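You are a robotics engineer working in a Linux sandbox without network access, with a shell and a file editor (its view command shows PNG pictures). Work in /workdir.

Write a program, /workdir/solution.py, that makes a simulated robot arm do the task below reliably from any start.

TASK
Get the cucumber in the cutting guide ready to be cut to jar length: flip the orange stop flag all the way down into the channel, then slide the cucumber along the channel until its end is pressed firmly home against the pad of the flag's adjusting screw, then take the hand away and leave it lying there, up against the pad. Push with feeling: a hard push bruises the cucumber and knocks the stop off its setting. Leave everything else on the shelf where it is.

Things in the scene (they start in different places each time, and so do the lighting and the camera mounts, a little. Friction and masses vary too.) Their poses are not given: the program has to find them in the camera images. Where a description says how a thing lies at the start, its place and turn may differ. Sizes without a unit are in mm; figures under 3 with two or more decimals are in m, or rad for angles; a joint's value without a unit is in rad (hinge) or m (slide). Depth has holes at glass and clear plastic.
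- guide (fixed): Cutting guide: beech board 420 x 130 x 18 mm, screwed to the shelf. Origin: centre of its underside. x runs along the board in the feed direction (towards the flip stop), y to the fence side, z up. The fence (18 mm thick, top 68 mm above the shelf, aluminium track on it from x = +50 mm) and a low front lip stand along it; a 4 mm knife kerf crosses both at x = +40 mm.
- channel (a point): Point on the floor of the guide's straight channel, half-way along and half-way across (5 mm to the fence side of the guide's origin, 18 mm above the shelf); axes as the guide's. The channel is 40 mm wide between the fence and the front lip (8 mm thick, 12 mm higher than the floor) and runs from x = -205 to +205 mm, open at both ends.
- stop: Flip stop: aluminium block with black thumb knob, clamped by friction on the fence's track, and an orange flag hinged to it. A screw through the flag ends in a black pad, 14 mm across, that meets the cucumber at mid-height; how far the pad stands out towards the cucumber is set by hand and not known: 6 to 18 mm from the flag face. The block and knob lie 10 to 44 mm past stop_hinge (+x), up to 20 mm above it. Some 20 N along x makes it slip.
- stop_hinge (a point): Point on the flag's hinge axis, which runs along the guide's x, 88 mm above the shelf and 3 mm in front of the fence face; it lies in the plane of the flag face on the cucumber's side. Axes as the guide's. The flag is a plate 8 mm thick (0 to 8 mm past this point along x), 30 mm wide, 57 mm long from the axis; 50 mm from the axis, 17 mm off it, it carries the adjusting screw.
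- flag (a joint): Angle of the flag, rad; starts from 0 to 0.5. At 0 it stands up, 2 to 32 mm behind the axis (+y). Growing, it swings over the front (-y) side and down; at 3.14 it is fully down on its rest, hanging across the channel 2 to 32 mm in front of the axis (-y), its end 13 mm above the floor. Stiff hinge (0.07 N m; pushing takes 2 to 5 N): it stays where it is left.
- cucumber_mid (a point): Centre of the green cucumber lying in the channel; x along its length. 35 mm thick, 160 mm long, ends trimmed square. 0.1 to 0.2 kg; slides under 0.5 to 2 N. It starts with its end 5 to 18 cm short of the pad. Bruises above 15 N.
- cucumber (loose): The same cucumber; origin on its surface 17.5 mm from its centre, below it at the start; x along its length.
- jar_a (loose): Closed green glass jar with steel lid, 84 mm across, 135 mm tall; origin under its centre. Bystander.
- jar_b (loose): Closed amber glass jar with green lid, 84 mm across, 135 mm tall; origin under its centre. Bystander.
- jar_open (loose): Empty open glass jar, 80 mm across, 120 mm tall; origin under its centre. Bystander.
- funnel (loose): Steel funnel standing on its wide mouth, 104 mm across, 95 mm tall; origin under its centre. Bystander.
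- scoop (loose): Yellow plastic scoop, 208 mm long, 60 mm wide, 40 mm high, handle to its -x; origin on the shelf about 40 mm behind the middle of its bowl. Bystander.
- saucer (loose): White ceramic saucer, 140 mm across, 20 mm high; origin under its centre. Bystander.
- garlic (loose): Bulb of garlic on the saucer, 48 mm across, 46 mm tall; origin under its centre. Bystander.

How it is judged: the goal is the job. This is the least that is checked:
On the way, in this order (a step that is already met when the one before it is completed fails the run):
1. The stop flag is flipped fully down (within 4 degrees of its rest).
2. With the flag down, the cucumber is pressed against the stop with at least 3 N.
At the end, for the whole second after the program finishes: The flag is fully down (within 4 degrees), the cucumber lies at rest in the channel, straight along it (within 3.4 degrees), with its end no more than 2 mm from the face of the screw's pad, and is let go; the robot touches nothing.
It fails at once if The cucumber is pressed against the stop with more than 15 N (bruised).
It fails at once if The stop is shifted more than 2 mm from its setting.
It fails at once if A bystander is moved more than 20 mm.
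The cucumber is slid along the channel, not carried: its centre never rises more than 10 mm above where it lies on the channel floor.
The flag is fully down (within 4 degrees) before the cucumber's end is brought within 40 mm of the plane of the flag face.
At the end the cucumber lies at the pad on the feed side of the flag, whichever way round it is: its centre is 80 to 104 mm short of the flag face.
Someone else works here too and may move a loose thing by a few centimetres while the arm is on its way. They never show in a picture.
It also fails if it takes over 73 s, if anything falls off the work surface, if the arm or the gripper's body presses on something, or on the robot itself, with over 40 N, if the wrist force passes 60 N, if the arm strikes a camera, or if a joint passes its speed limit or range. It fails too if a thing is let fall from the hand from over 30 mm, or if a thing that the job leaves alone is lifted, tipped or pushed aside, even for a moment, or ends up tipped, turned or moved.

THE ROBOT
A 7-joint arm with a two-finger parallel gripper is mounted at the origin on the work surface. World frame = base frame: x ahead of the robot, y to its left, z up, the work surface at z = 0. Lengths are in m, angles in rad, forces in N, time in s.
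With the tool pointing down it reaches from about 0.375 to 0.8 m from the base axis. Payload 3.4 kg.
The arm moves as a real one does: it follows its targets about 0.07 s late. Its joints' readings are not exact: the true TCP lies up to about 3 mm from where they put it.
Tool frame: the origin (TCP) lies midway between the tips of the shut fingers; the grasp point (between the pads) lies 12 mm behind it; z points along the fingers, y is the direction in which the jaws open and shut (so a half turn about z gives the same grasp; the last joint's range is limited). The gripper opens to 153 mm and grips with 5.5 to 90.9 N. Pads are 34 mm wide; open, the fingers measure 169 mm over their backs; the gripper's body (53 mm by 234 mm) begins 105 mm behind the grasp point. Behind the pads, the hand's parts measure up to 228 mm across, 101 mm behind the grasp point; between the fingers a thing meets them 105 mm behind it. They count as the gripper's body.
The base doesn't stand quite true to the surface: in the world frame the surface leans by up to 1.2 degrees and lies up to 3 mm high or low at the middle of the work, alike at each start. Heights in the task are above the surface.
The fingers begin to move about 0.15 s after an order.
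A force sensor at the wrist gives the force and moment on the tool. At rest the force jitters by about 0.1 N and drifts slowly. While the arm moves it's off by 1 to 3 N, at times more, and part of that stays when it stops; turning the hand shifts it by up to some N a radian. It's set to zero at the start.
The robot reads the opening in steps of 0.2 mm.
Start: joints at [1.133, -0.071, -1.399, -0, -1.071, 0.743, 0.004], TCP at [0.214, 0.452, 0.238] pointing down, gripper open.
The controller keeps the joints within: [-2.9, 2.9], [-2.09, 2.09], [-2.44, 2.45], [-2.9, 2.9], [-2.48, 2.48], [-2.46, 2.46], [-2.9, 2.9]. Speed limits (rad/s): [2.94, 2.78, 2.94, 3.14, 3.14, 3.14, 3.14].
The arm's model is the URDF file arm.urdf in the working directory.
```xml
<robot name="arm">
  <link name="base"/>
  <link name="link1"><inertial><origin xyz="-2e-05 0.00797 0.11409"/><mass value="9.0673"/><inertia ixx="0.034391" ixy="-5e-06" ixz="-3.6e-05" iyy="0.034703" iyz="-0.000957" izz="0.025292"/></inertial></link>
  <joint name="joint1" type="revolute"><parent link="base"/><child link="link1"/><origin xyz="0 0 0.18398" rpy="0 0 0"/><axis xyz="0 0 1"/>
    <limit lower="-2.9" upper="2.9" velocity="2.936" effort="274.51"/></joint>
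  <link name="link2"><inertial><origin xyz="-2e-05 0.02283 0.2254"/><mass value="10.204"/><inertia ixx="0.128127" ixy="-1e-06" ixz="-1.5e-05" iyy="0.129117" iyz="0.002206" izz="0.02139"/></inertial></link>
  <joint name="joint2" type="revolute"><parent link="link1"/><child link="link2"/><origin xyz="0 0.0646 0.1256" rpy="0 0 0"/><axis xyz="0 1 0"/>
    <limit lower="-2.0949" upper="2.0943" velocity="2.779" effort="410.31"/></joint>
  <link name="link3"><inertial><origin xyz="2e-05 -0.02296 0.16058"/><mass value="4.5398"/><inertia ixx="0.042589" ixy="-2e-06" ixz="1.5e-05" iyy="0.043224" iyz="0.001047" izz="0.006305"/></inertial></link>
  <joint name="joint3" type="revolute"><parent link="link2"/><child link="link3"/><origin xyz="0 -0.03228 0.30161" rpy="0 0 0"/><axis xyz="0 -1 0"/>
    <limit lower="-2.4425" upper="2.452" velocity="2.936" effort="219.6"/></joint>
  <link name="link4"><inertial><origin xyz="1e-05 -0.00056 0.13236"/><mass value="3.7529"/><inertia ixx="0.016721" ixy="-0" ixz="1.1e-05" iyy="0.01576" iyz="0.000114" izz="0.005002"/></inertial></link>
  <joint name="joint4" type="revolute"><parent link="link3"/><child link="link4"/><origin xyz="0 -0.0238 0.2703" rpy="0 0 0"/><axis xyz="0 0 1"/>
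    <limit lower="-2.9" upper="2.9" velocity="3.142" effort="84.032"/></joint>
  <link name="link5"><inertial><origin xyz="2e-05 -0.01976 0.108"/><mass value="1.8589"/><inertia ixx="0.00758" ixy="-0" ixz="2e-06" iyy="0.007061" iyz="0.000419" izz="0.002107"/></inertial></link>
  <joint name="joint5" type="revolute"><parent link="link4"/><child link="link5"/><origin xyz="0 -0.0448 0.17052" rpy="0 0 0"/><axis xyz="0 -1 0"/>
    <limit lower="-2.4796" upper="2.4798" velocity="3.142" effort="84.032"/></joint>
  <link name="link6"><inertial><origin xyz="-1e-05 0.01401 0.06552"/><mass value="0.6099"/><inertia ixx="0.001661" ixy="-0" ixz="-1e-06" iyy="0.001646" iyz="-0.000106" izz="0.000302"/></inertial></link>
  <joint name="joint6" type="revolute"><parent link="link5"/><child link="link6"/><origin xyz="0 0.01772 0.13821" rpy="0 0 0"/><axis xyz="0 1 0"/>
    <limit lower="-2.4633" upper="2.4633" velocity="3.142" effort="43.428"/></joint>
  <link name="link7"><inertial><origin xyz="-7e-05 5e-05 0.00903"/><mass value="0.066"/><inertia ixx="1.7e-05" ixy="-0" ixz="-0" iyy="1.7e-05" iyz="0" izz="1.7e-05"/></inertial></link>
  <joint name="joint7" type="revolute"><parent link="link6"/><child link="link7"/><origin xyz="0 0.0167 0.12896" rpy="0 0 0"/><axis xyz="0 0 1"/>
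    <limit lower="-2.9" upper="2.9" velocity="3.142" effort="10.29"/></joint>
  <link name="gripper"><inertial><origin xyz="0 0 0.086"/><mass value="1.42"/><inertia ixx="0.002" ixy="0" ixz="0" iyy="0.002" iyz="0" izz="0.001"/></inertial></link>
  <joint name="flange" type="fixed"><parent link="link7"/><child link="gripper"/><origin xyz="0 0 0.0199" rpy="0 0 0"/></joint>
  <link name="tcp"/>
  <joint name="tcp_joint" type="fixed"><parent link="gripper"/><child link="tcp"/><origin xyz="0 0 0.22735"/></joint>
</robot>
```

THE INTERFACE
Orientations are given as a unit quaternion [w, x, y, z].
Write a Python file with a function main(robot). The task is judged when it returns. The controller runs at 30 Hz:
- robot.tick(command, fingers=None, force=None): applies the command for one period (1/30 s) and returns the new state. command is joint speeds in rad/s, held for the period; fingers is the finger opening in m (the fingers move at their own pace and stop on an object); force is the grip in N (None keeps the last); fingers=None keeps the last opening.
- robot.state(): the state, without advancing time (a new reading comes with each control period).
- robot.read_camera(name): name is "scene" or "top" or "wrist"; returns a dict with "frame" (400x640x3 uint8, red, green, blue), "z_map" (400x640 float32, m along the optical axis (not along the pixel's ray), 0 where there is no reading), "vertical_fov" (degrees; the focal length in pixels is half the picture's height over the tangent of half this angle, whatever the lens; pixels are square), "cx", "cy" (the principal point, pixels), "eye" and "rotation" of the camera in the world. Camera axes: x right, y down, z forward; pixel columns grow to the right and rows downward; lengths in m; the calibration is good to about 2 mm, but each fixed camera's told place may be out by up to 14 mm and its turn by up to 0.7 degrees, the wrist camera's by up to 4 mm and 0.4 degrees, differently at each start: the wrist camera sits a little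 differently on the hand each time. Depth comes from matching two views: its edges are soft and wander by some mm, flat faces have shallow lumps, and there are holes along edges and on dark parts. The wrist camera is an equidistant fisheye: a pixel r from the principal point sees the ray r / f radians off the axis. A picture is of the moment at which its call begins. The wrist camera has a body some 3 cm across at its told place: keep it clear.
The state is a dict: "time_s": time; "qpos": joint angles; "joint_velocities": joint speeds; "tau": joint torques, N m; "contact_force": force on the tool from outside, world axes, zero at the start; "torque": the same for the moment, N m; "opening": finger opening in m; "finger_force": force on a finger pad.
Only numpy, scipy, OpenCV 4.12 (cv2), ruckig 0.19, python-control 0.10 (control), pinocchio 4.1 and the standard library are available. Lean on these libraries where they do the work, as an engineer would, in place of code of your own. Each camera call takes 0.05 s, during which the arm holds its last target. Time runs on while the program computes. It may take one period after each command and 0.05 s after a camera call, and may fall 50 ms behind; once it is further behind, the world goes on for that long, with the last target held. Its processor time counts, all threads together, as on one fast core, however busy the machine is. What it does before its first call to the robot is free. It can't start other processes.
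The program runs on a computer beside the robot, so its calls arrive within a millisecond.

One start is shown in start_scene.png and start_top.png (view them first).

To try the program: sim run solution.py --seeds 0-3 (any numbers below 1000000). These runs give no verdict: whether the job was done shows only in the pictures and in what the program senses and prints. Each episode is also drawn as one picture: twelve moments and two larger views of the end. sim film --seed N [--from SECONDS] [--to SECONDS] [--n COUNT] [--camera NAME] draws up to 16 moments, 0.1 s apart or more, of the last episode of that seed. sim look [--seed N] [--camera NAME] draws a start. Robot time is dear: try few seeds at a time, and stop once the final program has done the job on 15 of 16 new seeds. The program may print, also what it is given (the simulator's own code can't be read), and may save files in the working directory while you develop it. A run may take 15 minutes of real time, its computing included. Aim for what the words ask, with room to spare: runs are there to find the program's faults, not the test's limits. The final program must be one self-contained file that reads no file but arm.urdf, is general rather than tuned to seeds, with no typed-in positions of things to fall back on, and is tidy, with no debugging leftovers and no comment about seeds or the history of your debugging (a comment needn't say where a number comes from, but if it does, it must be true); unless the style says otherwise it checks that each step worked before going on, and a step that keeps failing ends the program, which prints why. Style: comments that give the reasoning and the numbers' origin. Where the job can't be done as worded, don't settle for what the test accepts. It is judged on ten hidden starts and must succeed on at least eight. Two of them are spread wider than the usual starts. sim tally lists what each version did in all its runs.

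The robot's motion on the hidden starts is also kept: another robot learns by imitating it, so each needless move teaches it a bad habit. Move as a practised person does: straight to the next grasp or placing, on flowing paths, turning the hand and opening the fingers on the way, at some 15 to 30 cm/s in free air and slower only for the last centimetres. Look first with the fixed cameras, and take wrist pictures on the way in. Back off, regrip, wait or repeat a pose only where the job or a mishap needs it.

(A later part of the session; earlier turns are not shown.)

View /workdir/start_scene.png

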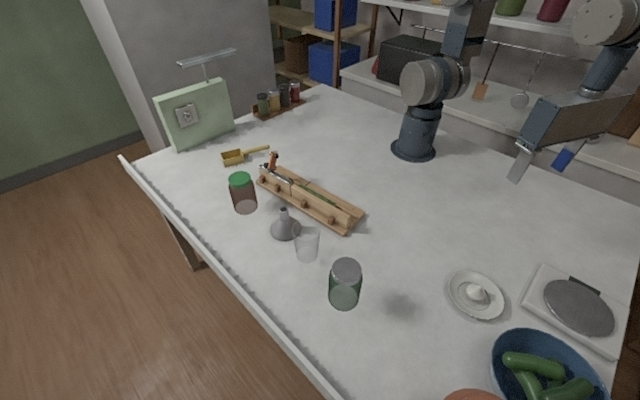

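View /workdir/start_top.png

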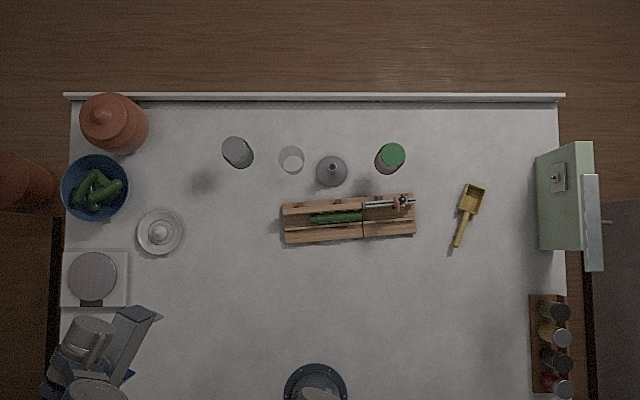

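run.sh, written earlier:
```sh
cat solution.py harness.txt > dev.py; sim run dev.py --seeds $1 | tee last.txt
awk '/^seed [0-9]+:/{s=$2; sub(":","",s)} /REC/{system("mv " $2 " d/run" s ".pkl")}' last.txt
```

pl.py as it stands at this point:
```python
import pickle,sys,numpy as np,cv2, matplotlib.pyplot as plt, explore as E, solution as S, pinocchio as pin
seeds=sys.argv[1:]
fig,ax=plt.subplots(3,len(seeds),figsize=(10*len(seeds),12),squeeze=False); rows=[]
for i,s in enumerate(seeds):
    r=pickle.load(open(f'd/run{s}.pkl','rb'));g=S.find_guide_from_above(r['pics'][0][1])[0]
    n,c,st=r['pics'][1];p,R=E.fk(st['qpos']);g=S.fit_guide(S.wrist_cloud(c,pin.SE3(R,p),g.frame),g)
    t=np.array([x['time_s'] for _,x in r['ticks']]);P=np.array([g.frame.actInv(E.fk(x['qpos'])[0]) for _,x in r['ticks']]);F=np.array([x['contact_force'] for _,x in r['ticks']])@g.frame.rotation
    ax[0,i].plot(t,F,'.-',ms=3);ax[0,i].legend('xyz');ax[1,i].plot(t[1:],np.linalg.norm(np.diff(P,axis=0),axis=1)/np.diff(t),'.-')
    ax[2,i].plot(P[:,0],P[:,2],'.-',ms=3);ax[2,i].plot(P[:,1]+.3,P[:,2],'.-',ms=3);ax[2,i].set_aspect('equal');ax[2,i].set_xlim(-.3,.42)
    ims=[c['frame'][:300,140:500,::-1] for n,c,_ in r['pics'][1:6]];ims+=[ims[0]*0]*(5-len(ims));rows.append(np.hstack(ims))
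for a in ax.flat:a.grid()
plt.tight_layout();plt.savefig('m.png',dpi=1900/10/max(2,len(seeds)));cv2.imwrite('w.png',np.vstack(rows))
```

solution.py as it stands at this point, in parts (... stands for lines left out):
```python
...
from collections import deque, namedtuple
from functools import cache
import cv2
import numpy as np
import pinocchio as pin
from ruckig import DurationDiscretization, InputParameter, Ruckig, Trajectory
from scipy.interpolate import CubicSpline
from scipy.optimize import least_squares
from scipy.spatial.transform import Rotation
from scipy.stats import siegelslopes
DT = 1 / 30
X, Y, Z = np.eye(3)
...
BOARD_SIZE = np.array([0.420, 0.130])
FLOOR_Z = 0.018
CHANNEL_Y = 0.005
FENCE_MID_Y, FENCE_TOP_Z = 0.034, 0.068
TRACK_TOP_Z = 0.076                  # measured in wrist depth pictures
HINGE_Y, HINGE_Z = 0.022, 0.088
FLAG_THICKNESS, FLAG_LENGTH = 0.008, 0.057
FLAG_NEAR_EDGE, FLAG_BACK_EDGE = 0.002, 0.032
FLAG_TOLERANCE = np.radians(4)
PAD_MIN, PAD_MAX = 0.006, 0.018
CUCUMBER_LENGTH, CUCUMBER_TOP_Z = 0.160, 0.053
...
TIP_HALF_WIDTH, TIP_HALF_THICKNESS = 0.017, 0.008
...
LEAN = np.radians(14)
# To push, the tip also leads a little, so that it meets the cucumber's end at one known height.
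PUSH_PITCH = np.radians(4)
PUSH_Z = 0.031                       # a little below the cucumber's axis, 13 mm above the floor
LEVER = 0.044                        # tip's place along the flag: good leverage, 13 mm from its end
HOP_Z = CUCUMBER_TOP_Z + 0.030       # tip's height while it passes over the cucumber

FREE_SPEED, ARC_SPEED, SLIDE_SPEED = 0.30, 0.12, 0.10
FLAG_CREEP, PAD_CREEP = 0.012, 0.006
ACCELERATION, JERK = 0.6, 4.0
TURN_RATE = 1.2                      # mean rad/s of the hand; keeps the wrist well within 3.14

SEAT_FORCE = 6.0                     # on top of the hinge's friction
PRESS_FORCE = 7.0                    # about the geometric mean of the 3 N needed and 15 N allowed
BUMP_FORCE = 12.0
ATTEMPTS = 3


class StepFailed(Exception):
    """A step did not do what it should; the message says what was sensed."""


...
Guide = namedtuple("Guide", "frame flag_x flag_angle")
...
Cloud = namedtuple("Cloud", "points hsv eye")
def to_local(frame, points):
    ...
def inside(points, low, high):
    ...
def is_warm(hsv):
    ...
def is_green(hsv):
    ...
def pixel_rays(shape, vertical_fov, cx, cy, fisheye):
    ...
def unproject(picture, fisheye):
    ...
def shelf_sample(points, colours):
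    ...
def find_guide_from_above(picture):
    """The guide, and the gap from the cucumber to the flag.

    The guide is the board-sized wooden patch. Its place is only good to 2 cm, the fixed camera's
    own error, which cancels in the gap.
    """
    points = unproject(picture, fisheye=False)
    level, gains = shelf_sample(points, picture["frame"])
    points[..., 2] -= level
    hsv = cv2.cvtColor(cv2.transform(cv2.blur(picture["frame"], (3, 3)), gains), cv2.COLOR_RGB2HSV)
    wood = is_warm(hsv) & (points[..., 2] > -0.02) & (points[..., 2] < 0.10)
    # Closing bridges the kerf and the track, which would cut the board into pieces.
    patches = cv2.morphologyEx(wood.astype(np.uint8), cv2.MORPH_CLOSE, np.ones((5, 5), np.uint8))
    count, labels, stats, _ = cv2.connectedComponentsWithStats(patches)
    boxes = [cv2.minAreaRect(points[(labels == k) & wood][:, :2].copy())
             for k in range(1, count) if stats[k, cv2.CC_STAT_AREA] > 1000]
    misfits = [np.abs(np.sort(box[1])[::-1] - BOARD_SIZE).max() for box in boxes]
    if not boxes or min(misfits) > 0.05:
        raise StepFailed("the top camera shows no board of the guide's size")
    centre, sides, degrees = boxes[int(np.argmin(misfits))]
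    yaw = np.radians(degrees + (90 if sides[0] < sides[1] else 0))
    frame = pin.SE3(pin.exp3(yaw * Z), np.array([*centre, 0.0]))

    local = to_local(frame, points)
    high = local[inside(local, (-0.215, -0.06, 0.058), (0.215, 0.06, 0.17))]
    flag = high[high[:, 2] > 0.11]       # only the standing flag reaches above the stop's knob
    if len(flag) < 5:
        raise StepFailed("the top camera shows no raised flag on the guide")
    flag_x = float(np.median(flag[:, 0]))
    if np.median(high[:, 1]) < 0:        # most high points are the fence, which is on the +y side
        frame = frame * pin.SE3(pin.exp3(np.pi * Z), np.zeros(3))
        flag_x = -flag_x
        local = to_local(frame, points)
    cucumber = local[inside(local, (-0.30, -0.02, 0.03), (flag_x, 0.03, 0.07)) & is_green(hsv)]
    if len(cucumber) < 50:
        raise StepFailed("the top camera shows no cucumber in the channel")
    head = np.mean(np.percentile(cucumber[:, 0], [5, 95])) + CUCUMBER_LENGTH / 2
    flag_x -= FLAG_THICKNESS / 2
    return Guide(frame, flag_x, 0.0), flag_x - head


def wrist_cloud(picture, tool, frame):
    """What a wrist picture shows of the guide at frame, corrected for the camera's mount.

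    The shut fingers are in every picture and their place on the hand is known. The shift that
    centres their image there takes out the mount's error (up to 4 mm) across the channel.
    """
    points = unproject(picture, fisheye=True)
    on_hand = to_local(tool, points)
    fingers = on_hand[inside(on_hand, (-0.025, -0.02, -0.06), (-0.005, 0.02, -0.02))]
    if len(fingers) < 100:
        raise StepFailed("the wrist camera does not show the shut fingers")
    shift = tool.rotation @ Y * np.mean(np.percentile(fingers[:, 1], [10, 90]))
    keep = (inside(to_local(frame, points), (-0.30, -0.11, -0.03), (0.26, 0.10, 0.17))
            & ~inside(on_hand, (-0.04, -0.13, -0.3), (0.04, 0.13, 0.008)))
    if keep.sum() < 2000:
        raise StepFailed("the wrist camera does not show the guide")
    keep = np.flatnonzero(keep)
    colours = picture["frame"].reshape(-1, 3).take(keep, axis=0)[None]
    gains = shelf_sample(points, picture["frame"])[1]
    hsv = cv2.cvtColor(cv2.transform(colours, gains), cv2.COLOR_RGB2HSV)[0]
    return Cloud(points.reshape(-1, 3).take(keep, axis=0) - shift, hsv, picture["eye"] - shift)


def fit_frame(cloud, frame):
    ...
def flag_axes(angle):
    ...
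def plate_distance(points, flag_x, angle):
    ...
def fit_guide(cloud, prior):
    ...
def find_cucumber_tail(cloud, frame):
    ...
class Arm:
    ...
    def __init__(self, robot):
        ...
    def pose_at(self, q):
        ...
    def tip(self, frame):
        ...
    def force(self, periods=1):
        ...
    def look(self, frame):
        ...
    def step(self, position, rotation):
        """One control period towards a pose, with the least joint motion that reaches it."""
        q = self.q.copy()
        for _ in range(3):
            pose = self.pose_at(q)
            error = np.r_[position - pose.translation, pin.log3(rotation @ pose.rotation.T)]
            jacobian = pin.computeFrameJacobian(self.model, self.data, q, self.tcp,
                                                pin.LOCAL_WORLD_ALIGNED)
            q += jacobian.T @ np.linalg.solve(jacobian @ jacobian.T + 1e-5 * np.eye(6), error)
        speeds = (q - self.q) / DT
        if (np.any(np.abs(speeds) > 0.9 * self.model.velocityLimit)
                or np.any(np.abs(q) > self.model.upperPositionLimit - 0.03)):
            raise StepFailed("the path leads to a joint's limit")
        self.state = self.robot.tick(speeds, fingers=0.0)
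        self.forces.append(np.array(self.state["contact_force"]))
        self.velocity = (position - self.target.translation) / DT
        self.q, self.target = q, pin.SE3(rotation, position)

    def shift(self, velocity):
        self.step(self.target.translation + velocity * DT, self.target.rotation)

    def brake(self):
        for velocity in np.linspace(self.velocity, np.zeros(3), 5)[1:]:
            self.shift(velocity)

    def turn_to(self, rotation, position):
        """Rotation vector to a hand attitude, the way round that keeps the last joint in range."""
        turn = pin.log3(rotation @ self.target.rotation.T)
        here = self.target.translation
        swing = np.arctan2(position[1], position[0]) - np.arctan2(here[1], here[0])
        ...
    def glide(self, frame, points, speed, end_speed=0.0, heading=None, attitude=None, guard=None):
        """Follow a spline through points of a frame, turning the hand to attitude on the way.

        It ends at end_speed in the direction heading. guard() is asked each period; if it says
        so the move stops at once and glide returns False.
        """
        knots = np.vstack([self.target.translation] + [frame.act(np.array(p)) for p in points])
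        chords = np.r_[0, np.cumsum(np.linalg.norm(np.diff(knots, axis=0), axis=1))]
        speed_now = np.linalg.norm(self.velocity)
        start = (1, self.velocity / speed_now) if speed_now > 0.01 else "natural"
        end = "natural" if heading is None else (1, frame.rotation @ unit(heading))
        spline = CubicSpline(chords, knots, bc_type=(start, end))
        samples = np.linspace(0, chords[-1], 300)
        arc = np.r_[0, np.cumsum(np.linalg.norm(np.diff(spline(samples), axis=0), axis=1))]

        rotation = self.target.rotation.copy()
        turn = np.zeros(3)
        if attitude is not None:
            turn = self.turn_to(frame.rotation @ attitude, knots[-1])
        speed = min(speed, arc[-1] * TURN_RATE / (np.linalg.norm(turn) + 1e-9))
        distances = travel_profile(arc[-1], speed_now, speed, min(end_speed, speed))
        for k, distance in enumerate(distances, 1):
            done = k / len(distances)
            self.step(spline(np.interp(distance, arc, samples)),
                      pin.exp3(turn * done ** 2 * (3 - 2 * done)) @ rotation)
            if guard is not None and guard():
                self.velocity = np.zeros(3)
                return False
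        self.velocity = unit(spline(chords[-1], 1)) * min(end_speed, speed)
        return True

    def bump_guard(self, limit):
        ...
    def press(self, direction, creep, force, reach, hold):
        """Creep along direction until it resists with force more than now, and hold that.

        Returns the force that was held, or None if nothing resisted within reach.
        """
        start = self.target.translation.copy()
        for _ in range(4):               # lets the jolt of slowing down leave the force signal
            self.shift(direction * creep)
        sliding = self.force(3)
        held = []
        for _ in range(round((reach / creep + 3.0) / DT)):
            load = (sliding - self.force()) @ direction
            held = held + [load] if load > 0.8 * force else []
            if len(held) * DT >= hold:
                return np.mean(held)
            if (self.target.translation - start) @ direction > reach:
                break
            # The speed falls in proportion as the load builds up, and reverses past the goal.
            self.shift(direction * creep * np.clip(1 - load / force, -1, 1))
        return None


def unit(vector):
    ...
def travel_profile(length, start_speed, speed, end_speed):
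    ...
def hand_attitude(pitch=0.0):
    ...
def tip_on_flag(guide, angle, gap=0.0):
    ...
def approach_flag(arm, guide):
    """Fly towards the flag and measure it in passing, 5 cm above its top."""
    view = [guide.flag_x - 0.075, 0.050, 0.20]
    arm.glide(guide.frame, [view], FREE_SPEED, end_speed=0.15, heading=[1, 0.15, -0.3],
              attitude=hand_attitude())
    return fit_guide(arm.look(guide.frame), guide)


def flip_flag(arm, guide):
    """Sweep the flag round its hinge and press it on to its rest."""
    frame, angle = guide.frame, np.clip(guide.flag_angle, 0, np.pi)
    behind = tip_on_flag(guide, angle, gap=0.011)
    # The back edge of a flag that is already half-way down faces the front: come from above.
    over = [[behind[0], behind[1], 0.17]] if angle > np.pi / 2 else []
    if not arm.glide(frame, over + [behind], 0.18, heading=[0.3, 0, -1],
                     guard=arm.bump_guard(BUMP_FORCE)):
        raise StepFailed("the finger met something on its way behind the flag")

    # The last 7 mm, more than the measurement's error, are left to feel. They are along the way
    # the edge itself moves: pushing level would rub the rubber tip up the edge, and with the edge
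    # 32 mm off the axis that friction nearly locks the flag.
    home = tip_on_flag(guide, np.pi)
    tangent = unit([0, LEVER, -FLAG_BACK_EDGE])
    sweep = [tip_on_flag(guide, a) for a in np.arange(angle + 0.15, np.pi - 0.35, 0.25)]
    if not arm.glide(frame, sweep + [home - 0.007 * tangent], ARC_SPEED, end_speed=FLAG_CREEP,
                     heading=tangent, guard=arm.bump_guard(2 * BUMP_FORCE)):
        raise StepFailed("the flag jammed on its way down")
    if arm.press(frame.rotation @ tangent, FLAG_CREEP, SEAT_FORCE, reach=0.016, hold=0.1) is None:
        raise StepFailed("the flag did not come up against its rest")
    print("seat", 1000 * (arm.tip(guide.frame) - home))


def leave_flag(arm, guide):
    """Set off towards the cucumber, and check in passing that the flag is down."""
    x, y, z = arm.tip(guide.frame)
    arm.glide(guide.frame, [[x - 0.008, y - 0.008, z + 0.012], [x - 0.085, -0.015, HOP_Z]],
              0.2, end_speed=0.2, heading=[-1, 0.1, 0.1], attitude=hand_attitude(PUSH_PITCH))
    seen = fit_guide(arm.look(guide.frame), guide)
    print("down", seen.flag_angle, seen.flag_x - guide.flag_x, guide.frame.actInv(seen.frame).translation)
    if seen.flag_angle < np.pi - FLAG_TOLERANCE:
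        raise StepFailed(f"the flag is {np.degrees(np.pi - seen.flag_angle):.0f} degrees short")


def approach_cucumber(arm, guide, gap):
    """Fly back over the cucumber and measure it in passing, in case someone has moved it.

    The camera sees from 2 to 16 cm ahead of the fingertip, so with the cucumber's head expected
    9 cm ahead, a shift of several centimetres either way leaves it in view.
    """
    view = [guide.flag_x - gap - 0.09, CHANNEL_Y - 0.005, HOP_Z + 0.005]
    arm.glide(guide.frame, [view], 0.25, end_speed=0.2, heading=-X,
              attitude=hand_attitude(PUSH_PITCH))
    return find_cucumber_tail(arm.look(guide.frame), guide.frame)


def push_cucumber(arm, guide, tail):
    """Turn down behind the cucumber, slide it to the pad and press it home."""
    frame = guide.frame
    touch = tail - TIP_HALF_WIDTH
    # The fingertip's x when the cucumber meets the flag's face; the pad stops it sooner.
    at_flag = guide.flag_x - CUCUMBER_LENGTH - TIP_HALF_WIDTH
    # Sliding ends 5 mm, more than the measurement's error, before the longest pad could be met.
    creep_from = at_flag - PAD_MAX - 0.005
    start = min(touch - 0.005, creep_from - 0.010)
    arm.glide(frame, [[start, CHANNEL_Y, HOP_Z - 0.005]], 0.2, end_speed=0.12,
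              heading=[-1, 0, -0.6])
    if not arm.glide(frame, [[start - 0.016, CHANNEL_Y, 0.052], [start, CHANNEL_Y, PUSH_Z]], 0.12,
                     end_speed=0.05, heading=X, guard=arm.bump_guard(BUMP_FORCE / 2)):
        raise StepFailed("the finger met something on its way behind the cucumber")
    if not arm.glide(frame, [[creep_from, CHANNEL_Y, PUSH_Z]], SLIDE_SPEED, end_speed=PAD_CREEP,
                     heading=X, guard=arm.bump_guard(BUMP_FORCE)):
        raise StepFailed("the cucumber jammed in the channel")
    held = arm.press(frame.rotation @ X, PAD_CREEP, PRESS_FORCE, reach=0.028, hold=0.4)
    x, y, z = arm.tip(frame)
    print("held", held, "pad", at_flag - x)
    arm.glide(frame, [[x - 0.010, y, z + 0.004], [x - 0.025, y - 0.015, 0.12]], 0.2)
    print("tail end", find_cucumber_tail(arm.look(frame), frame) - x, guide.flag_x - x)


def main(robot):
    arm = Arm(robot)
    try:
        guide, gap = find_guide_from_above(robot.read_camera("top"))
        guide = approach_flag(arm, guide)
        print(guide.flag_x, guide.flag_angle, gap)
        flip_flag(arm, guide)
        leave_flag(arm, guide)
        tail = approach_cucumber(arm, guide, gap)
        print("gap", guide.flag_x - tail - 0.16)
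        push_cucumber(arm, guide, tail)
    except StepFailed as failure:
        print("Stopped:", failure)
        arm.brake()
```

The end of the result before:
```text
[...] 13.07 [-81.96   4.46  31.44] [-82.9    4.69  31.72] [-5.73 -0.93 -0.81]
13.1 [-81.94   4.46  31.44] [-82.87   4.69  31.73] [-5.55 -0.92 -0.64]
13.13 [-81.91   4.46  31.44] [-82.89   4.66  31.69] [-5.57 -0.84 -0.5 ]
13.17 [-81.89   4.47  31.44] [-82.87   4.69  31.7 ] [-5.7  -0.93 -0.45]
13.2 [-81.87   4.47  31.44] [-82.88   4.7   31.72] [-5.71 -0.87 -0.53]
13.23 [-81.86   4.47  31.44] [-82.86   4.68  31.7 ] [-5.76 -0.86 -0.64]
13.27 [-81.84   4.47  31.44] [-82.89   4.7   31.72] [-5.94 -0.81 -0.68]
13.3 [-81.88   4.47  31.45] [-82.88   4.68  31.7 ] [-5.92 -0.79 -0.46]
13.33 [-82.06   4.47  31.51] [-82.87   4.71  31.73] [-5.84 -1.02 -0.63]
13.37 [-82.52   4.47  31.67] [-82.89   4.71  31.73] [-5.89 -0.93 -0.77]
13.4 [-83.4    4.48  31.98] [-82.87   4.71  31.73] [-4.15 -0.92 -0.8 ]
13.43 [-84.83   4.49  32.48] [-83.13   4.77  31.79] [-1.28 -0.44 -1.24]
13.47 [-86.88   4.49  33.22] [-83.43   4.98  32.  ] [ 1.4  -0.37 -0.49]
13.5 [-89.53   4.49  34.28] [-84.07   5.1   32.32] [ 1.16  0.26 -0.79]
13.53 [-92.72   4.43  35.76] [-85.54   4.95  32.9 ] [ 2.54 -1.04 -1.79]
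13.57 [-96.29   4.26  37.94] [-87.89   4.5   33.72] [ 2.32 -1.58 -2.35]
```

```bash
cd /workdir; cat > ed5.py <<'E'
s=open('solution.py').read()
def rep(a,b):
    global s
    assert a in s,a
    s=s.replace(a,b)
rep('''The shift that
    centres their image there takes out the mount's error (up to 4 mm) across the channel.''','''The shift that
    puts their image there takes out the mount's error (up to 4 mm) along and across the channel.''')
rep("fingers = on_hand[inside(on_hand, (-0.025,","fingers = on_hand[inside(on_hand, (-0.028,")
rep("    shift = tool.rotation @ Y * np.mean(np.percentile(fingers[:, 1], [10, 90]))\n",
"""    shift = tool.rotation @ [np.median(fingers[:, 0]) + TIP_HALF_WIDTH,
                             np.mean(np.percentile(fingers[:, 1], [10, 90])), 0.0]
""")
rep("FLAG_CREEP, PAD_CREEP = 0.012, 0.006\n","""# Contact is about 5 N/mm stiff (measured) and the force loop some 0.1 s late, so meeting the pad
# at 10 mm/s builds up no more than 5 N before the arm responds.
FLAG_CREEP, PAD_CREEP = 0.015, 0.010
""")
rep("""PRESS_FORCE = 7.0                    # about the geometric mean of the 3 N needed and 15 N allowed
BUMP_FORCE = 12.0
""","""# The finger holds 80 to 100 % of this, and the channel's friction may take up to 2 N of it. That
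# leaves 5 to 9 N on the pad, well between the 3 N needed and the 15 N that bruise.
PRESS_FORCE = 9.0
BUMP_FORCE = 9.0                     # clear of the sensor's 3 N error in motion plus 2 N sliding
JAM_FORCE = 25.0                     # friction at the tip can double the hinge's 2 to 5 N
""")
rep("if not boxes or min(misfits) > 0.05","if not boxes or min(misfits) > 0.07")
rep('''    def brake(self):
        for velocity in np.linspace(self.velocity, np.zeros(3), 5)[1:]:
            self.shift(velocity)
''','''    def back_out(self):
        """Stop, and draw the fingers out along their own axis to above the flag and the jars."""
        while np.linalg.norm(self.velocity) > 0.03:
            self.shift(0.6 * self.velocity)
        self.velocity = np.zeros(3)
        rise = CLEAR_Z - self.target.translation[2]
        if rise > 0.005:
            self.glide(self.target.copy(), [-rise * Z], 0.15)
''')
rep("\nFREE_SPEED,","CLEAR_Z = 0.17                       # above the raised flag (153 mm at most) and the jars\n\nFREE_SPEED,")
rep('''        distances = travel_profile(arc[-1], speed_now, speed, min(end_speed, speed))
''','''        end_speed = min(end_speed, speed, np.sqrt(speed_now ** 2 + ACCELERATION * arc[-1] / 2))
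        distances = travel_profile(arc[-1], speed_now, speed, end_speed)
''')
rep("* min(end_speed, speed)\n        return True","* end_speed\n        return True")
rep('''        """Creep along direction until it resists with force more than now, and hold that.

        Returns the force that was held, or None if nothing resisted within reach.
''','''        """Creep along direction until the resistance has grown by force, and hold that a while.

        The sensor's offset changes with every fast move, so the zero is taken afresh while
        creeping. Returns the force that was held, or None if nothing resisted within reach.
''')
rep('''        for _ in range(4):               # lets the jolt of slowing down leave the force signal
            self.shift(direction * creep)
        sliding = self.force(3)
''','''        for _ in range(3):               # lets the jolt of slowing down leave the force signal
            self.shift(direction * creep)
        zero = self.force(3)
''')
rep("(sliding - self.force())","(zero - self.force())")
rep("maxlen=30","maxlen=6")
rep("if speed_now > 0.01 else","if speed_now > 0.02 else")
a=s.index('def flip_flag')
s=s[:a]+'''def flip_flag(arm, guide):
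    """Sweep the flag round its hinge and press it on to its rest."""
    frame, angle = guide.frame, np.clip(guide.flag_angle, 0, np.pi)
    behind = tip_on_flag(guide, angle, gap=0.010)
    # The back edge of a flag that is already half-way down faces the front: come from above.
    over = [[behind[0], behind[1], CLEAR_Z]] if angle > np.pi / 2 else []
    if not arm.glide(frame, over + [behind], 0.18, heading=[0.3, 0, -1],
                     guard=arm.bump_guard(BUMP_FORCE)):
        raise StepFailed("the finger met something on its way behind the flag")

    # The last 7 mm, more than the measurement's error, are left to feel. They are along the way
    # the edge itself moves: the force that way is the hinge's resistance alone, whatever the
    # friction at the tip, so a rise in it is the rest.
    tangent = unit([0, LEVER, -FLAG_BACK_EDGE])
    sweep = [tip_on_flag(guide, a) for a in np.arange(angle, np.pi - 0.35, 0.25)]
    sweep.append(tip_on_flag(guide, np.pi) - 0.007 * tangent)
    if not arm.glide(frame, sweep, ARC_SPEED, end_speed=FLAG_CREEP, heading=tangent,
                     guard=arm.bump_guard(JAM_FORCE)):
        raise StepFailed("the flag jammed on its way down")
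    if arm.press(frame.rotation @ tangent, FLAG_CREEP, SEAT_FORCE, reach=0.017, hold=0.1) is None:
        raise StepFailed("the flag did not come up against its rest")


def leave_flag(arm, guide):
    """Set off towards the cucumber, and check in passing that the flag is down."""
    x, y, z = arm.tip(guide.frame)
    arm.glide(guide.frame, [[x - 0.008, y - 0.008, z + 0.012], [x - 0.085, -0.015, HOP_Z]],
              0.2, end_speed=0.2, heading=[-1, 0.1, 0.1], attitude=hand_attitude(PUSH_PITCH))
    angle = fit_guide(arm.look(guide.frame), guide).flag_angle
    if angle < np.pi - FLAG_TOLERANCE:
        raise StepFailed(f"the flag is {np.degrees(np.pi - angle):.0f} degrees short of its rest")
    print(f"Flag felt on its rest and seen at {np.degrees(angle):.1f} degrees.")


def lower_flag(arm, rough_guide):
    """The first half of the job. Returns the guide as measured from close by."""
    guide = approach_flag(arm, rough_guide)
    flip_flag(arm, guide)
    leave_flag(arm, guide)
    return guide


def fly_over_cucumber(arm, guide, gap):
    """Head for the cucumber's tail, as far as the place for a last look at where it lies now.

    The camera sees from 2 to 16 cm ahead of the fingertip. With the cucumber's head expected 9 cm
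    ahead, it is still in view if someone has moved it by several centimetres either way.
    """
    view = [guide.flag_x - gap - 0.09, CHANNEL_Y - 0.005, HOP_Z + 0.005]
    arm.glide(guide.frame, [view], 0.25, end_speed=0.2, heading=-X)


def get_behind_cucumber(arm, frame, start):
    """Make a U-turn down into the channel, ending at x = start on the way forward."""
    arm.glide(frame, [[start, CHANNEL_Y, HOP_Z - 0.005]], 0.2, end_speed=0.12,
              heading=[-1, 0, -0.6])
    if not arm.glide(frame, [[start - 0.016, CHANNEL_Y, 0.052], [start, CHANNEL_Y, PUSH_Z]], 0.12,
                     end_speed=0.05, heading=X, guard=arm.bump_guard(BUMP_FORCE)):
        raise StepFailed("the finger met something on its way behind the cucumber")


def feed_cucumber(arm, guide):
    """The second half of the job: slide the cucumber to the pad, press it home and let it be."""
    frame = guide.frame
    tail = find_cucumber_tail(arm.look(frame), frame)
    # The fingertip's x if the cucumber met the flag's face; the pad stops it 6 to 18 mm sooner.
    at_flag = guide.flag_x - CUCUMBER_LENGTH - TIP_HALF_WIDTH
    # Sliding ends before the longest pad could be met, by the measurement's 3 mm error plus the
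    # 2 mm that the arm runs on.
    creep_from = at_flag - PAD_MAX - 0.005
    # Come down behind the tail, and leave room to slow down both before and after the turn.
    get_behind_cucumber(arm, frame, min(tail - TIP_HALF_WIDTH - 0.005, creep_from - 0.010,
                                        arm.tip(frame)[0] - 0.06))
    if not arm.glide(frame, [[creep_from, CHANNEL_Y, PUSH_Z]], SLIDE_SPEED, end_speed=PAD_CREEP,
                     heading=X, guard=arm.bump_guard(BUMP_FORCE)):
        raise StepFailed("the cucumber jammed in the channel")
    held = arm.press(frame.rotation @ X, PAD_CREEP, PRESS_FORCE,
                     reach=at_flag - PAD_MIN + 0.006 - creep_from, hold=0.3)

    # Backing off comes first: rising at once would drag the cucumber's tail up with the finger.
    x, y, z = arm.tip(frame)
    arm.glide(frame, [[x - 0.006, y, z + 0.003], [x - 0.014, y - 0.003, z + 0.025],
                      [x - 0.020, y - 0.015, 0.12]], 0.2)
    if held is None:
        raise StepFailed("the cucumber met no pad where the pad should be")
    slipped = x + TIP_HALF_WIDTH - find_cucumber_tail(arm.look(frame), frame)
    if abs(slipped) > 0.005:             # the depth picture's edges are only good to some mm
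        raise StepFailed(f"the cucumber lies {1000 * slipped:.0f} mm from where it was pressed")
    print(f"Cucumber pressed home with {held:.1f} N, {1000 * (at_flag - x):.1f} mm from the flag,"
          f" and seen within {1000 * abs(slipped):.1f} mm of there afterwards.")


def persist(arm, step):
    """Do a step; after a failure, back out and try it afresh, a few times at most."""
    for _ in range(ATTEMPTS):
        try:
            return step()
        except StepFailed as failure:
            print(f"Attempt failed: {failure}.")
            arm.back_out()
    raise StepFailed(f"the same step failed {ATTEMPTS} times")


def main(robot):
    arm = Arm(robot)
    try:
        rough_guide, gap = persist(arm, lambda: find_guide_from_above(robot.read_camera("top")))
        guide = persist(arm, lambda: lower_flag(arm, rough_guide))
        fly_over_cucumber(arm, guide, gap)
        persist(arm, lambda: feed_cucumber(arm, guide))
    except StepFailed as failure:
        print(f"Stopped: {failure}.")
'''
open('solution.py','w').write(s)
E
python3 ed5.py
cat > dry.py <<'E'
import numpy as np, solution as S, pinocchio as pin, itertools, io, contextlib
np.set_printoptions(precision=2,suppress=True,linewidth=170)
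class Rb:
    def __init__(s): s.q=np.array([1.133,-0.071,-1.399,0,-1.071,0.743,0.004]); s.Q=[]; s.V=[]
    def state(s): return dict(qpos=s.q.copy(),contact_force=np.zeros(3))
    def tick(s,c,fingers=None): s.q=s.q+c/30; s.Q.append(s.q); s.V.append(c); return s.state()
    def read_camera(s,n): return None
S.Arm.look=lambda s,f:s; S.Arm.press=lambda s,*a,**k:8.
for x,y,yaw in itertools.product((.38,.5,.68),(-.2,0,.2),(-.5,0,.5)):
    fr=pin.SE3(pin.exp3((yaw-np.pi/2)*S.Z),np.array([x,y,0.]));n=[0,0]
    S.find_guide_from_above=lambda p:(S.Guide(fr,.14,0),.19)
    def fg(c,g): n[0]+=1; return S.Guide(fr,.14,0 if n[0]==1 else 3.14)
    def ft(a,f): n[1]+=1; return -.21 if n[1]==1 else a.tip(f)[0]+.037
    S.fit_guide=fg; S.find_cucumber_tail=ft
    r=Rb();o=io.StringIO()
    with contextlib.redirect_stdout(o): S.main(r)
    Q=np.array(r.Q);print(x,y,yaw,len(Q),Q.min(0),Q.max(0),abs(np.array(r.V)).max().round(2),'FAIL '+o.getvalue()[-120:] if 'fail' in o.getvalue() else '')
E
python3 dry.py
```

```text
0.38 -0.2 -0.5 345 [-0.96 -0.64 -2.19 -0.23 -1.27  0.18  0.01] [ 1.13 -0.07 -1.4   0.11 -0.92  0.74  2.38] 0.94 
0.38 -0.2 0 341 [-0.99 -0.76 -2.31 -0.14 -1.32  0.11  0.  ] [ 1.13 -0.07 -1.4   0.21 -0.93  0.74  1.91] 0.98 
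0.38 -0.2 0.5 236 [-0.9  -1.2  -2.42  0.   -1.59  0.09  0.  ] [ 1.13  0.07 -1.4   0.25 -0.9   0.74  0.99] 1.24 FAIL d seen at 179.9 degrees.
Attempt failed: the path leads to a joint's limit.
Stopped: the path leads to a joint's limit.

0.38 0 -0.5 166 [-0.36 -1.09 -2.42 -0.13 -1.45  0.14  0.01] [ 1.13 -0.07 -1.4  -0.   -1.07  0.74  2.05] 1.2 FAIL Attempt failed: the path leads to a joint's limit.
Stopped: the path leads to a joint's limit.

0.38 0 0 331 [-0.57 -0.82 -2.29 -0.23 -1.26  0.16  0.01] [ 1.13 -0.07 -1.4   0.13 -0.98  0.74  2.45] 1.07 
0.38 0 0.5 320 [-0.57 -0.94 -2.41 -0.17 -1.39  0.08  0.01] [ 1.13 -0.07 -1.4   0.22 -1.    0.74  2.03] 1.13 
0.38 0.2 -0.5 193 [ 0.36 -0.93 -2.38 -0.25 -1.41  0.22  0.01] [ 1.13 -0.07 -1.4  -0.   -1.07  0.74  2.87] 1.5 
0.38 0.2 0 327 [ 0.17 -0.88 -2.33 -0.26 -1.32  0.15  0.01] [ 1.13  0.16 -1.4   0.01 -0.81  0.74  2.7 ] 1.35 
0.38 0.2 0.5 316 [ 0.   -0.63 -2.18 -0.22 -1.16  0.18  0.01] [ 1.22 -0.07 -1.4   0.12 -0.94  0.74  2.35] 1.1 
0.5 -0.2 -0.5 348 [-0.7  -0.4  -1.97 -0.22 -1.17  0.23  0.  ] [ 1.13  0.18 -1.4   0.05 -0.8   0.74  2.32] 0.9 
0.5 -0.2 0 346 [-0.78 -0.46 -2.02 -0.13 -1.21  0.2   0.  ] [ 1.13  0.19 -1.39  0.18 -0.82  0.74  1.83] 0.79 
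0.5 -0.2 0.5 343 [-0.74 -0.72 -2.29  0.   -1.27  0.12  0.  ] [ 1.13  0.36 -1.2   0.24 -0.78  0.74  1.05] 0.97 
0.5 0 -0.5 343 [-0.26 -0.61 -2.18 -0.25 -1.17  0.17  0.01] [ 1.13  0.35 -1.38 -0.   -0.75  0.74  2.64] 1.18 
0.5 0 0 332 [-0.39 -0.39 -2.02 -0.21 -1.14  0.22  0.01] [ 1.13 -0.01 -1.4   0.1  -0.86  0.74  2.27] 0.94 
0.5 0 0.5 326 [-0.43 -0.53 -2.17 -0.11 -1.17  0.15  0.01] [ 1.13  0.13 -1.4   0.2  -0.85  0.74  1.74] 0.79 
0.5 0.2 -0.5 340 [ 0.25 -0.53 -2.13 -0.26 -1.17  0.23  0.01] [ 1.13  0.7  -0.95 -0.   -0.66  0.83  2.85] 1.43 
0.5 0.2 0 329 [ 0.13 -0.44 -2.06 -0.24 -1.08  0.2   0.01] [ 1.13  0.37 -1.36  0.01 -0.74  0.74  2.52] 1.26 
0.5 0.2 0.5 318 [ 0.   -0.27 -1.93 -0.19 -1.08  0.23  0.01] [ 1.13  0.09 -1.4   0.12 -0.85  0.74  2.11] 1.01 
0.68 -0.2 -0.5 359 [-0.49 -0.19 -1.55 -0.21 -1.1   0.38  0.  ] [ 1.13  0.71 -0.95  0.01 -0.61  0.74  2.25] 0.92 
0.68 -0.2 0 356 [-0.57 -0.21 -1.52 -0.11 -1.11  0.39  0.  ] [ 1.13  0.67 -0.84  0.14 -0.61  0.82  1.76] 0.68 
0.68 -0.2 0.5 353 [-0.57 -0.28 -1.86  0.   -1.15  0.28  0.  ] [ 1.13  0.92 -0.53  0.22 -0.5   1.05  1.05] 0.77 
0.68 0 -0.5 345 [-0.18 -0.12 -1.73 -0.24 -1.08  0.32  0.01] [ 1.13  0.88 -0.72 -0.   -0.56  0.89  2.49] 1.18 
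0.68 0 0 341 [-0.26 -0.12 -1.56 -0.18 -1.08  0.4   0.  ] [ 1.13  0.44 -1.1   0.07 -0.69  0.74  2.08] 0.91 
0.68 0 0.5 339 [-0.31 -0.16 -1.75 -0.05 -1.09  0.3   0.  ] [ 1.13  0.67 -0.84  0.18 -0.61  0.84  1.51] 0.68 
0.68 0.2 -0.5 240 [ 0.17 -0.08 -1.68 -0.25 -1.07  0.36  0.01] [ 1.13  1.41 -0.   -0.   -0.11  1.56  2.63] 2.09 FAIL d seen at 179.9 degrees.
Attempt failed: the path leads to a joint's limit.
Stopped: the path leads to a joint's limit.

0.68 0.2 0 332 [ 0.09 -0.08 -1.58 -0.22 -1.07  0.37  0.01] [ 1.13  0.77 -0.86  0.02 -0.59  0.79  2.31] 1.17 
0.68 0.2 0.5 328 [ 0.01 -0.08 -1.48 -0.13 -1.07  0.41  0.01] [ 1.13  0.63 -0.88  0.12 -0.62  0.79  1.84] 0.87
```

```bash
cd /workdir; cat > ed6.py <<'E'
s=open('solution.py').read()
a="            q += jacobian.T @ np.linalg.solve(jacobian @ jacobian.T + 1e-5 * np.eye(6), error)\n"
assert a in s
s=s.replace(a,"""            weighted = jacobian * (1 - (q / self.model.upperPositionLimit) ** 2)
            q += weighted.T @ np.linalg.solve(weighted @ jacobian.T + 1e-5 * np.eye(6), error)
""").replace("with the least joint motion that reaches it.","sparing the joints that are nearest their limits.")
open('solution.py','w').write(s)
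h=open('harness.txt').read()
h=h.replace("    try: _main(W())\n","""    global lower_flag
    keep = []; lf = lower_flag
    def lower_flag(a, g):
        g = lf(a, g); keep.append((a, g)); return g
    try:
        _main(W())
        a, g = keep[-1]; a.robot = robot; x = a.tip(g.frame)[0] + 0.02 + 0.177
        a.glide(g.frame, [[x - 0.056, -0.005, 0.11]], 0.2)
        for _ in range(5): a.shift(np.zeros(3))
        rec['end'] = robot.read_camera('wrist')
""")
open('harness.txt','w').write(h)
E
python3 ed6.py; python3 dry.py | cut -c1-150 | head -12; bash run.sh 4-7; python3 pl.py 4 5 6 7; python3 -c "
import pickle,cv2,numpy as np
cv2.imwrite('e.png',cv2.resize(np.hstack([pickle.load(open(f'd/run{s}.pkl','rb'))['end']['frame'][80:200,220:340,::-1] for s in (4,5,6,7)]),None,fx=4,fy=4,interpolation=cv2.INTER_CUBIC))"
```

View /workdir/m.png

View /workdir/e.png

```text
0.38 -0.2 -0.5 345 [-0.96 -0.62 -2.12 -0.23 -1.3   0.04  0.01] [ 1.13 -0.07 -1.4   0.11 -1.01  0.74  2.38] 0.95 
0.38 -0.2 0 341 [-0.99 -0.69 -2.23 -0.15 -1.38 -0.09  0.  ] [ 1.13 -0.07 -1.4   0.21 -0.97  0.74  1.92] 0.98 
0.38 -0.2 0.5 339 [-0.9  -1.03 -2.41  0.   -1.8  -0.34  0.  ] [ 1.13  0.08 -1.4   0.25 -0.92  0.74  1.04] 1.24 
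0.38 0 -0.5 342 [-0.36 -0.95 -2.33 -0.26 -1.61 -0.14  0.01] [ 1.13  0.05 -1.4  -0.   -0.84  0.74  2.76] 1.2 
0.38 0 0 331 [-0.57 -0.72 -2.21 -0.23 -1.41 -0.04  0.01] [ 1.13 -0.07 -1.4   0.13 -1.07  0.74  2.45] 1.09 
0.38 0 0.5 320 [-0.57 -0.84 -2.31 -0.17 -1.52 -0.18  0.01] [ 1.13 -0.07 -1.4   0.22 -1.05  0.74  2.04] 1.13 
0.38 0.2 -0.5 193 [ 0.36 -0.84 -2.3  -0.25 -1.53  0.01  0.01] [ 1.13 -0.07 -1.4  -0.   -1.07  0.74  2.87] 1.5 
0.38 0.2 0 327 [ 0.17 -0.78 -2.25 -0.26 -1.46 -0.07  0.01] [ 1.13  0.17 -1.4   0.01 -0.82  0.74  2.7 ] 1.35 
0.38 0.2 0.5 316 [-0.   -0.56 -2.11 -0.22 -1.28  0.03  0.01] [ 1.23 -0.07 -1.4   0.12 -1.02  0.74  2.36] 1.1 
0.5 -0.2 -0.5 348 [-0.7  -0.4  -1.93 -0.22 -1.18  0.15  0.  ] [ 1.13  0.19 -1.4   0.05 -0.83  0.74  2.32] 0.9 
0.5 -0.2 0 346 [-0.78 -0.45 -1.97 -0.13 -1.22  0.09  0.  ] [ 1.13  0.19 -1.38  0.18 -0.83  0.74  1.83] 0.79 
0.5 -0.2 0.5 343 [-0.74 -0.63 -2.21  0.   -1.37 -0.08  0.  ] [ 1.13  0.36 -1.2   0.24 -0.78  0.74  1.05] 0.97 
seed 4: ran (15.83 s)
  peaks (forces smoothed over 0.04 s; joint_speed as a share of its limit): {'wrist_N': 12.28, 'joint_speed': 0.37}
  printed:
    Flag felt on its rest and seen at 180.7 degrees.
    Cucumber pressed home with 7.8 N, 16.0 mm from the flag, and seen within 0.4 mm of there afterwards.
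    REC d/r_456825.pkl
seed 5: ran (15.97 s)
  peaks (forces smoothed over 0.04 s; joint_speed as a share of its limit): {'wrist_N': 10.89, 'joint_speed': 0.33}
  printed:
    Flag felt on its rest and seen at 180.1 degrees.
    Cucumber pressed home with 7.9 N, 11.6 mm from the flag, and seen within 0.9 mm of there afterwards.
    REC d/r_468229.pkl
seed 6: ran (15.77 s)
  peaks (forces smoothed over 0.04 s; joint_speed as a share of its limit): {'wrist_N': 13.1, 'joint_speed': 0.32}
  printed:
    Flag felt on its rest and seen at 180.9 degrees.
    Cucumber pressed home with 7.7 N, 15.4 mm from the flag, and seen within 0.4 mm of there afterwards.
    REC d/r_491864.pkl
seed 7: ran (15.93 s)
  peaks (forces smoothed over 0.04 s; joint_speed as a share of its limit): {'wrist_N': 12.32, 'joint_speed': 0.34}
  printed:
    Flag felt on its rest and seen at 182.1 degrees.
    Cucumber pressed home with 7.9 N, 6.1 mm from the flag, and seen within 1.4 mm of there afterwards.
    REC d/r_448904.pkl
seed 4 drawn, picture: /workdir/pics/film_17_4.png
seed 5 drawn, picture: /workdir/pics/film_17_5.png
seed 6 drawn, picture: /workdir/pics/film_17_6.png
seed 7 drawn, picture: /workdir/pics/film_17_7.png
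4 run
```

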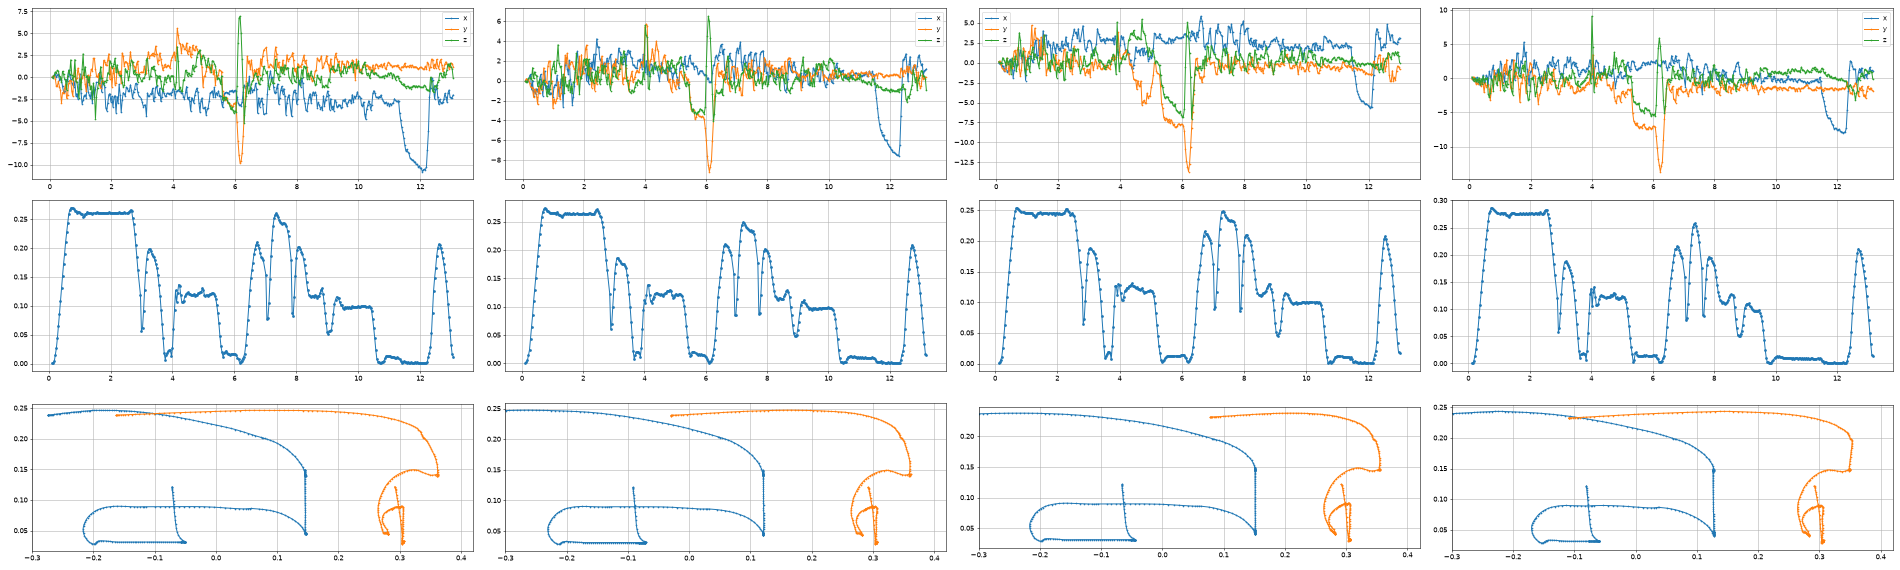

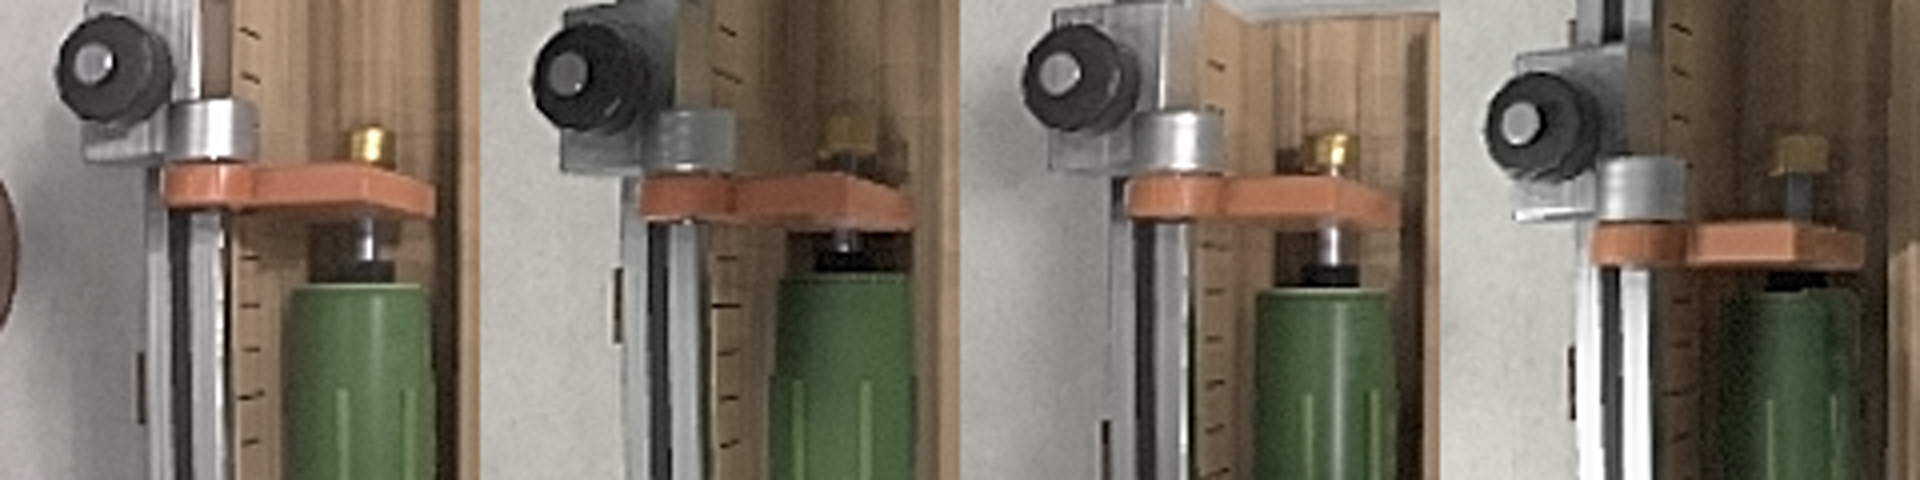

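```bash
cd /workdir; cat > ed7.py <<'E'
s=open('solution.py').read()
a="""            if guard is not None and guard():
                self.velocity = np.zeros(3)
"""
assert a in s
s=s.replace(a,"""            if guard is not None and guard():
                # The target runs some mm ahead of the arm: take it back so the push ends here.
                self.step(self.tip(pin.SE3.Identity()), self.target.rotation)
                self.velocity = np.zeros(3)
""")
open('solution.py','w').write(s)
E
python3 ed7.py; cp solution.py fault.py; cat >> fault.py <<'E'


_bg = Arm.bump_guard; _n = [0, 0]
def _guard(self, limit):
    g = _bg(self, limit)
    if limit == JAM_FORCE and _n[0] == 0:
        _n[0] = 1; k = [0]; stop = 22 if int(self.target.translation[0] * 1e4) % 2 else 36
        print('interrupt after', stop)
        def f(): k[0] += 1; return k[0] > stop
        return f
    return g
Arm.bump_guard = _guard
_ft = find_cucumber_tail
def find_cucumber_tail(c, f):
    _n[1] += 1
    return _ft(c, f) + (0.035 if _n[1] == 1 else 0)
E
sim run fault.py --seeds 8-9
```

```text
seed 8: stopped at 11.95 s: the force at the wrist passed 60 N (11.95 s)
  peaks (forces smoothed over 0.04 s; joint_speed as a share of its limit): {'wrist_N': 76.25, 'joint_speed': 0.28}
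  printed:
    interrupt after 36
    Attempt failed: the flag jammed on its way down.
    Flag felt on its rest and seen at 180.9 degrees.
seed 9: stopped at 12.35 s: the force at the wrist passed 60 N (12.35 s, 0.06 s of it while the program computed)
  peaks (forces smoothed over 0.04 s; joint_speed as a share of its limit): {'wrist_N': 79.95, 'joint_speed': 0.27}
  printed:
    interrupt after 36
    Attempt failed: the flag jammed on its way down.
    Flag felt on its rest and seen at 180.3 degrees.
seed 8 drawn, picture: /workdir/pics/film_19_8.png
seed 9 drawn, picture: /workdir/pics/film_19_9.png
2 run
```

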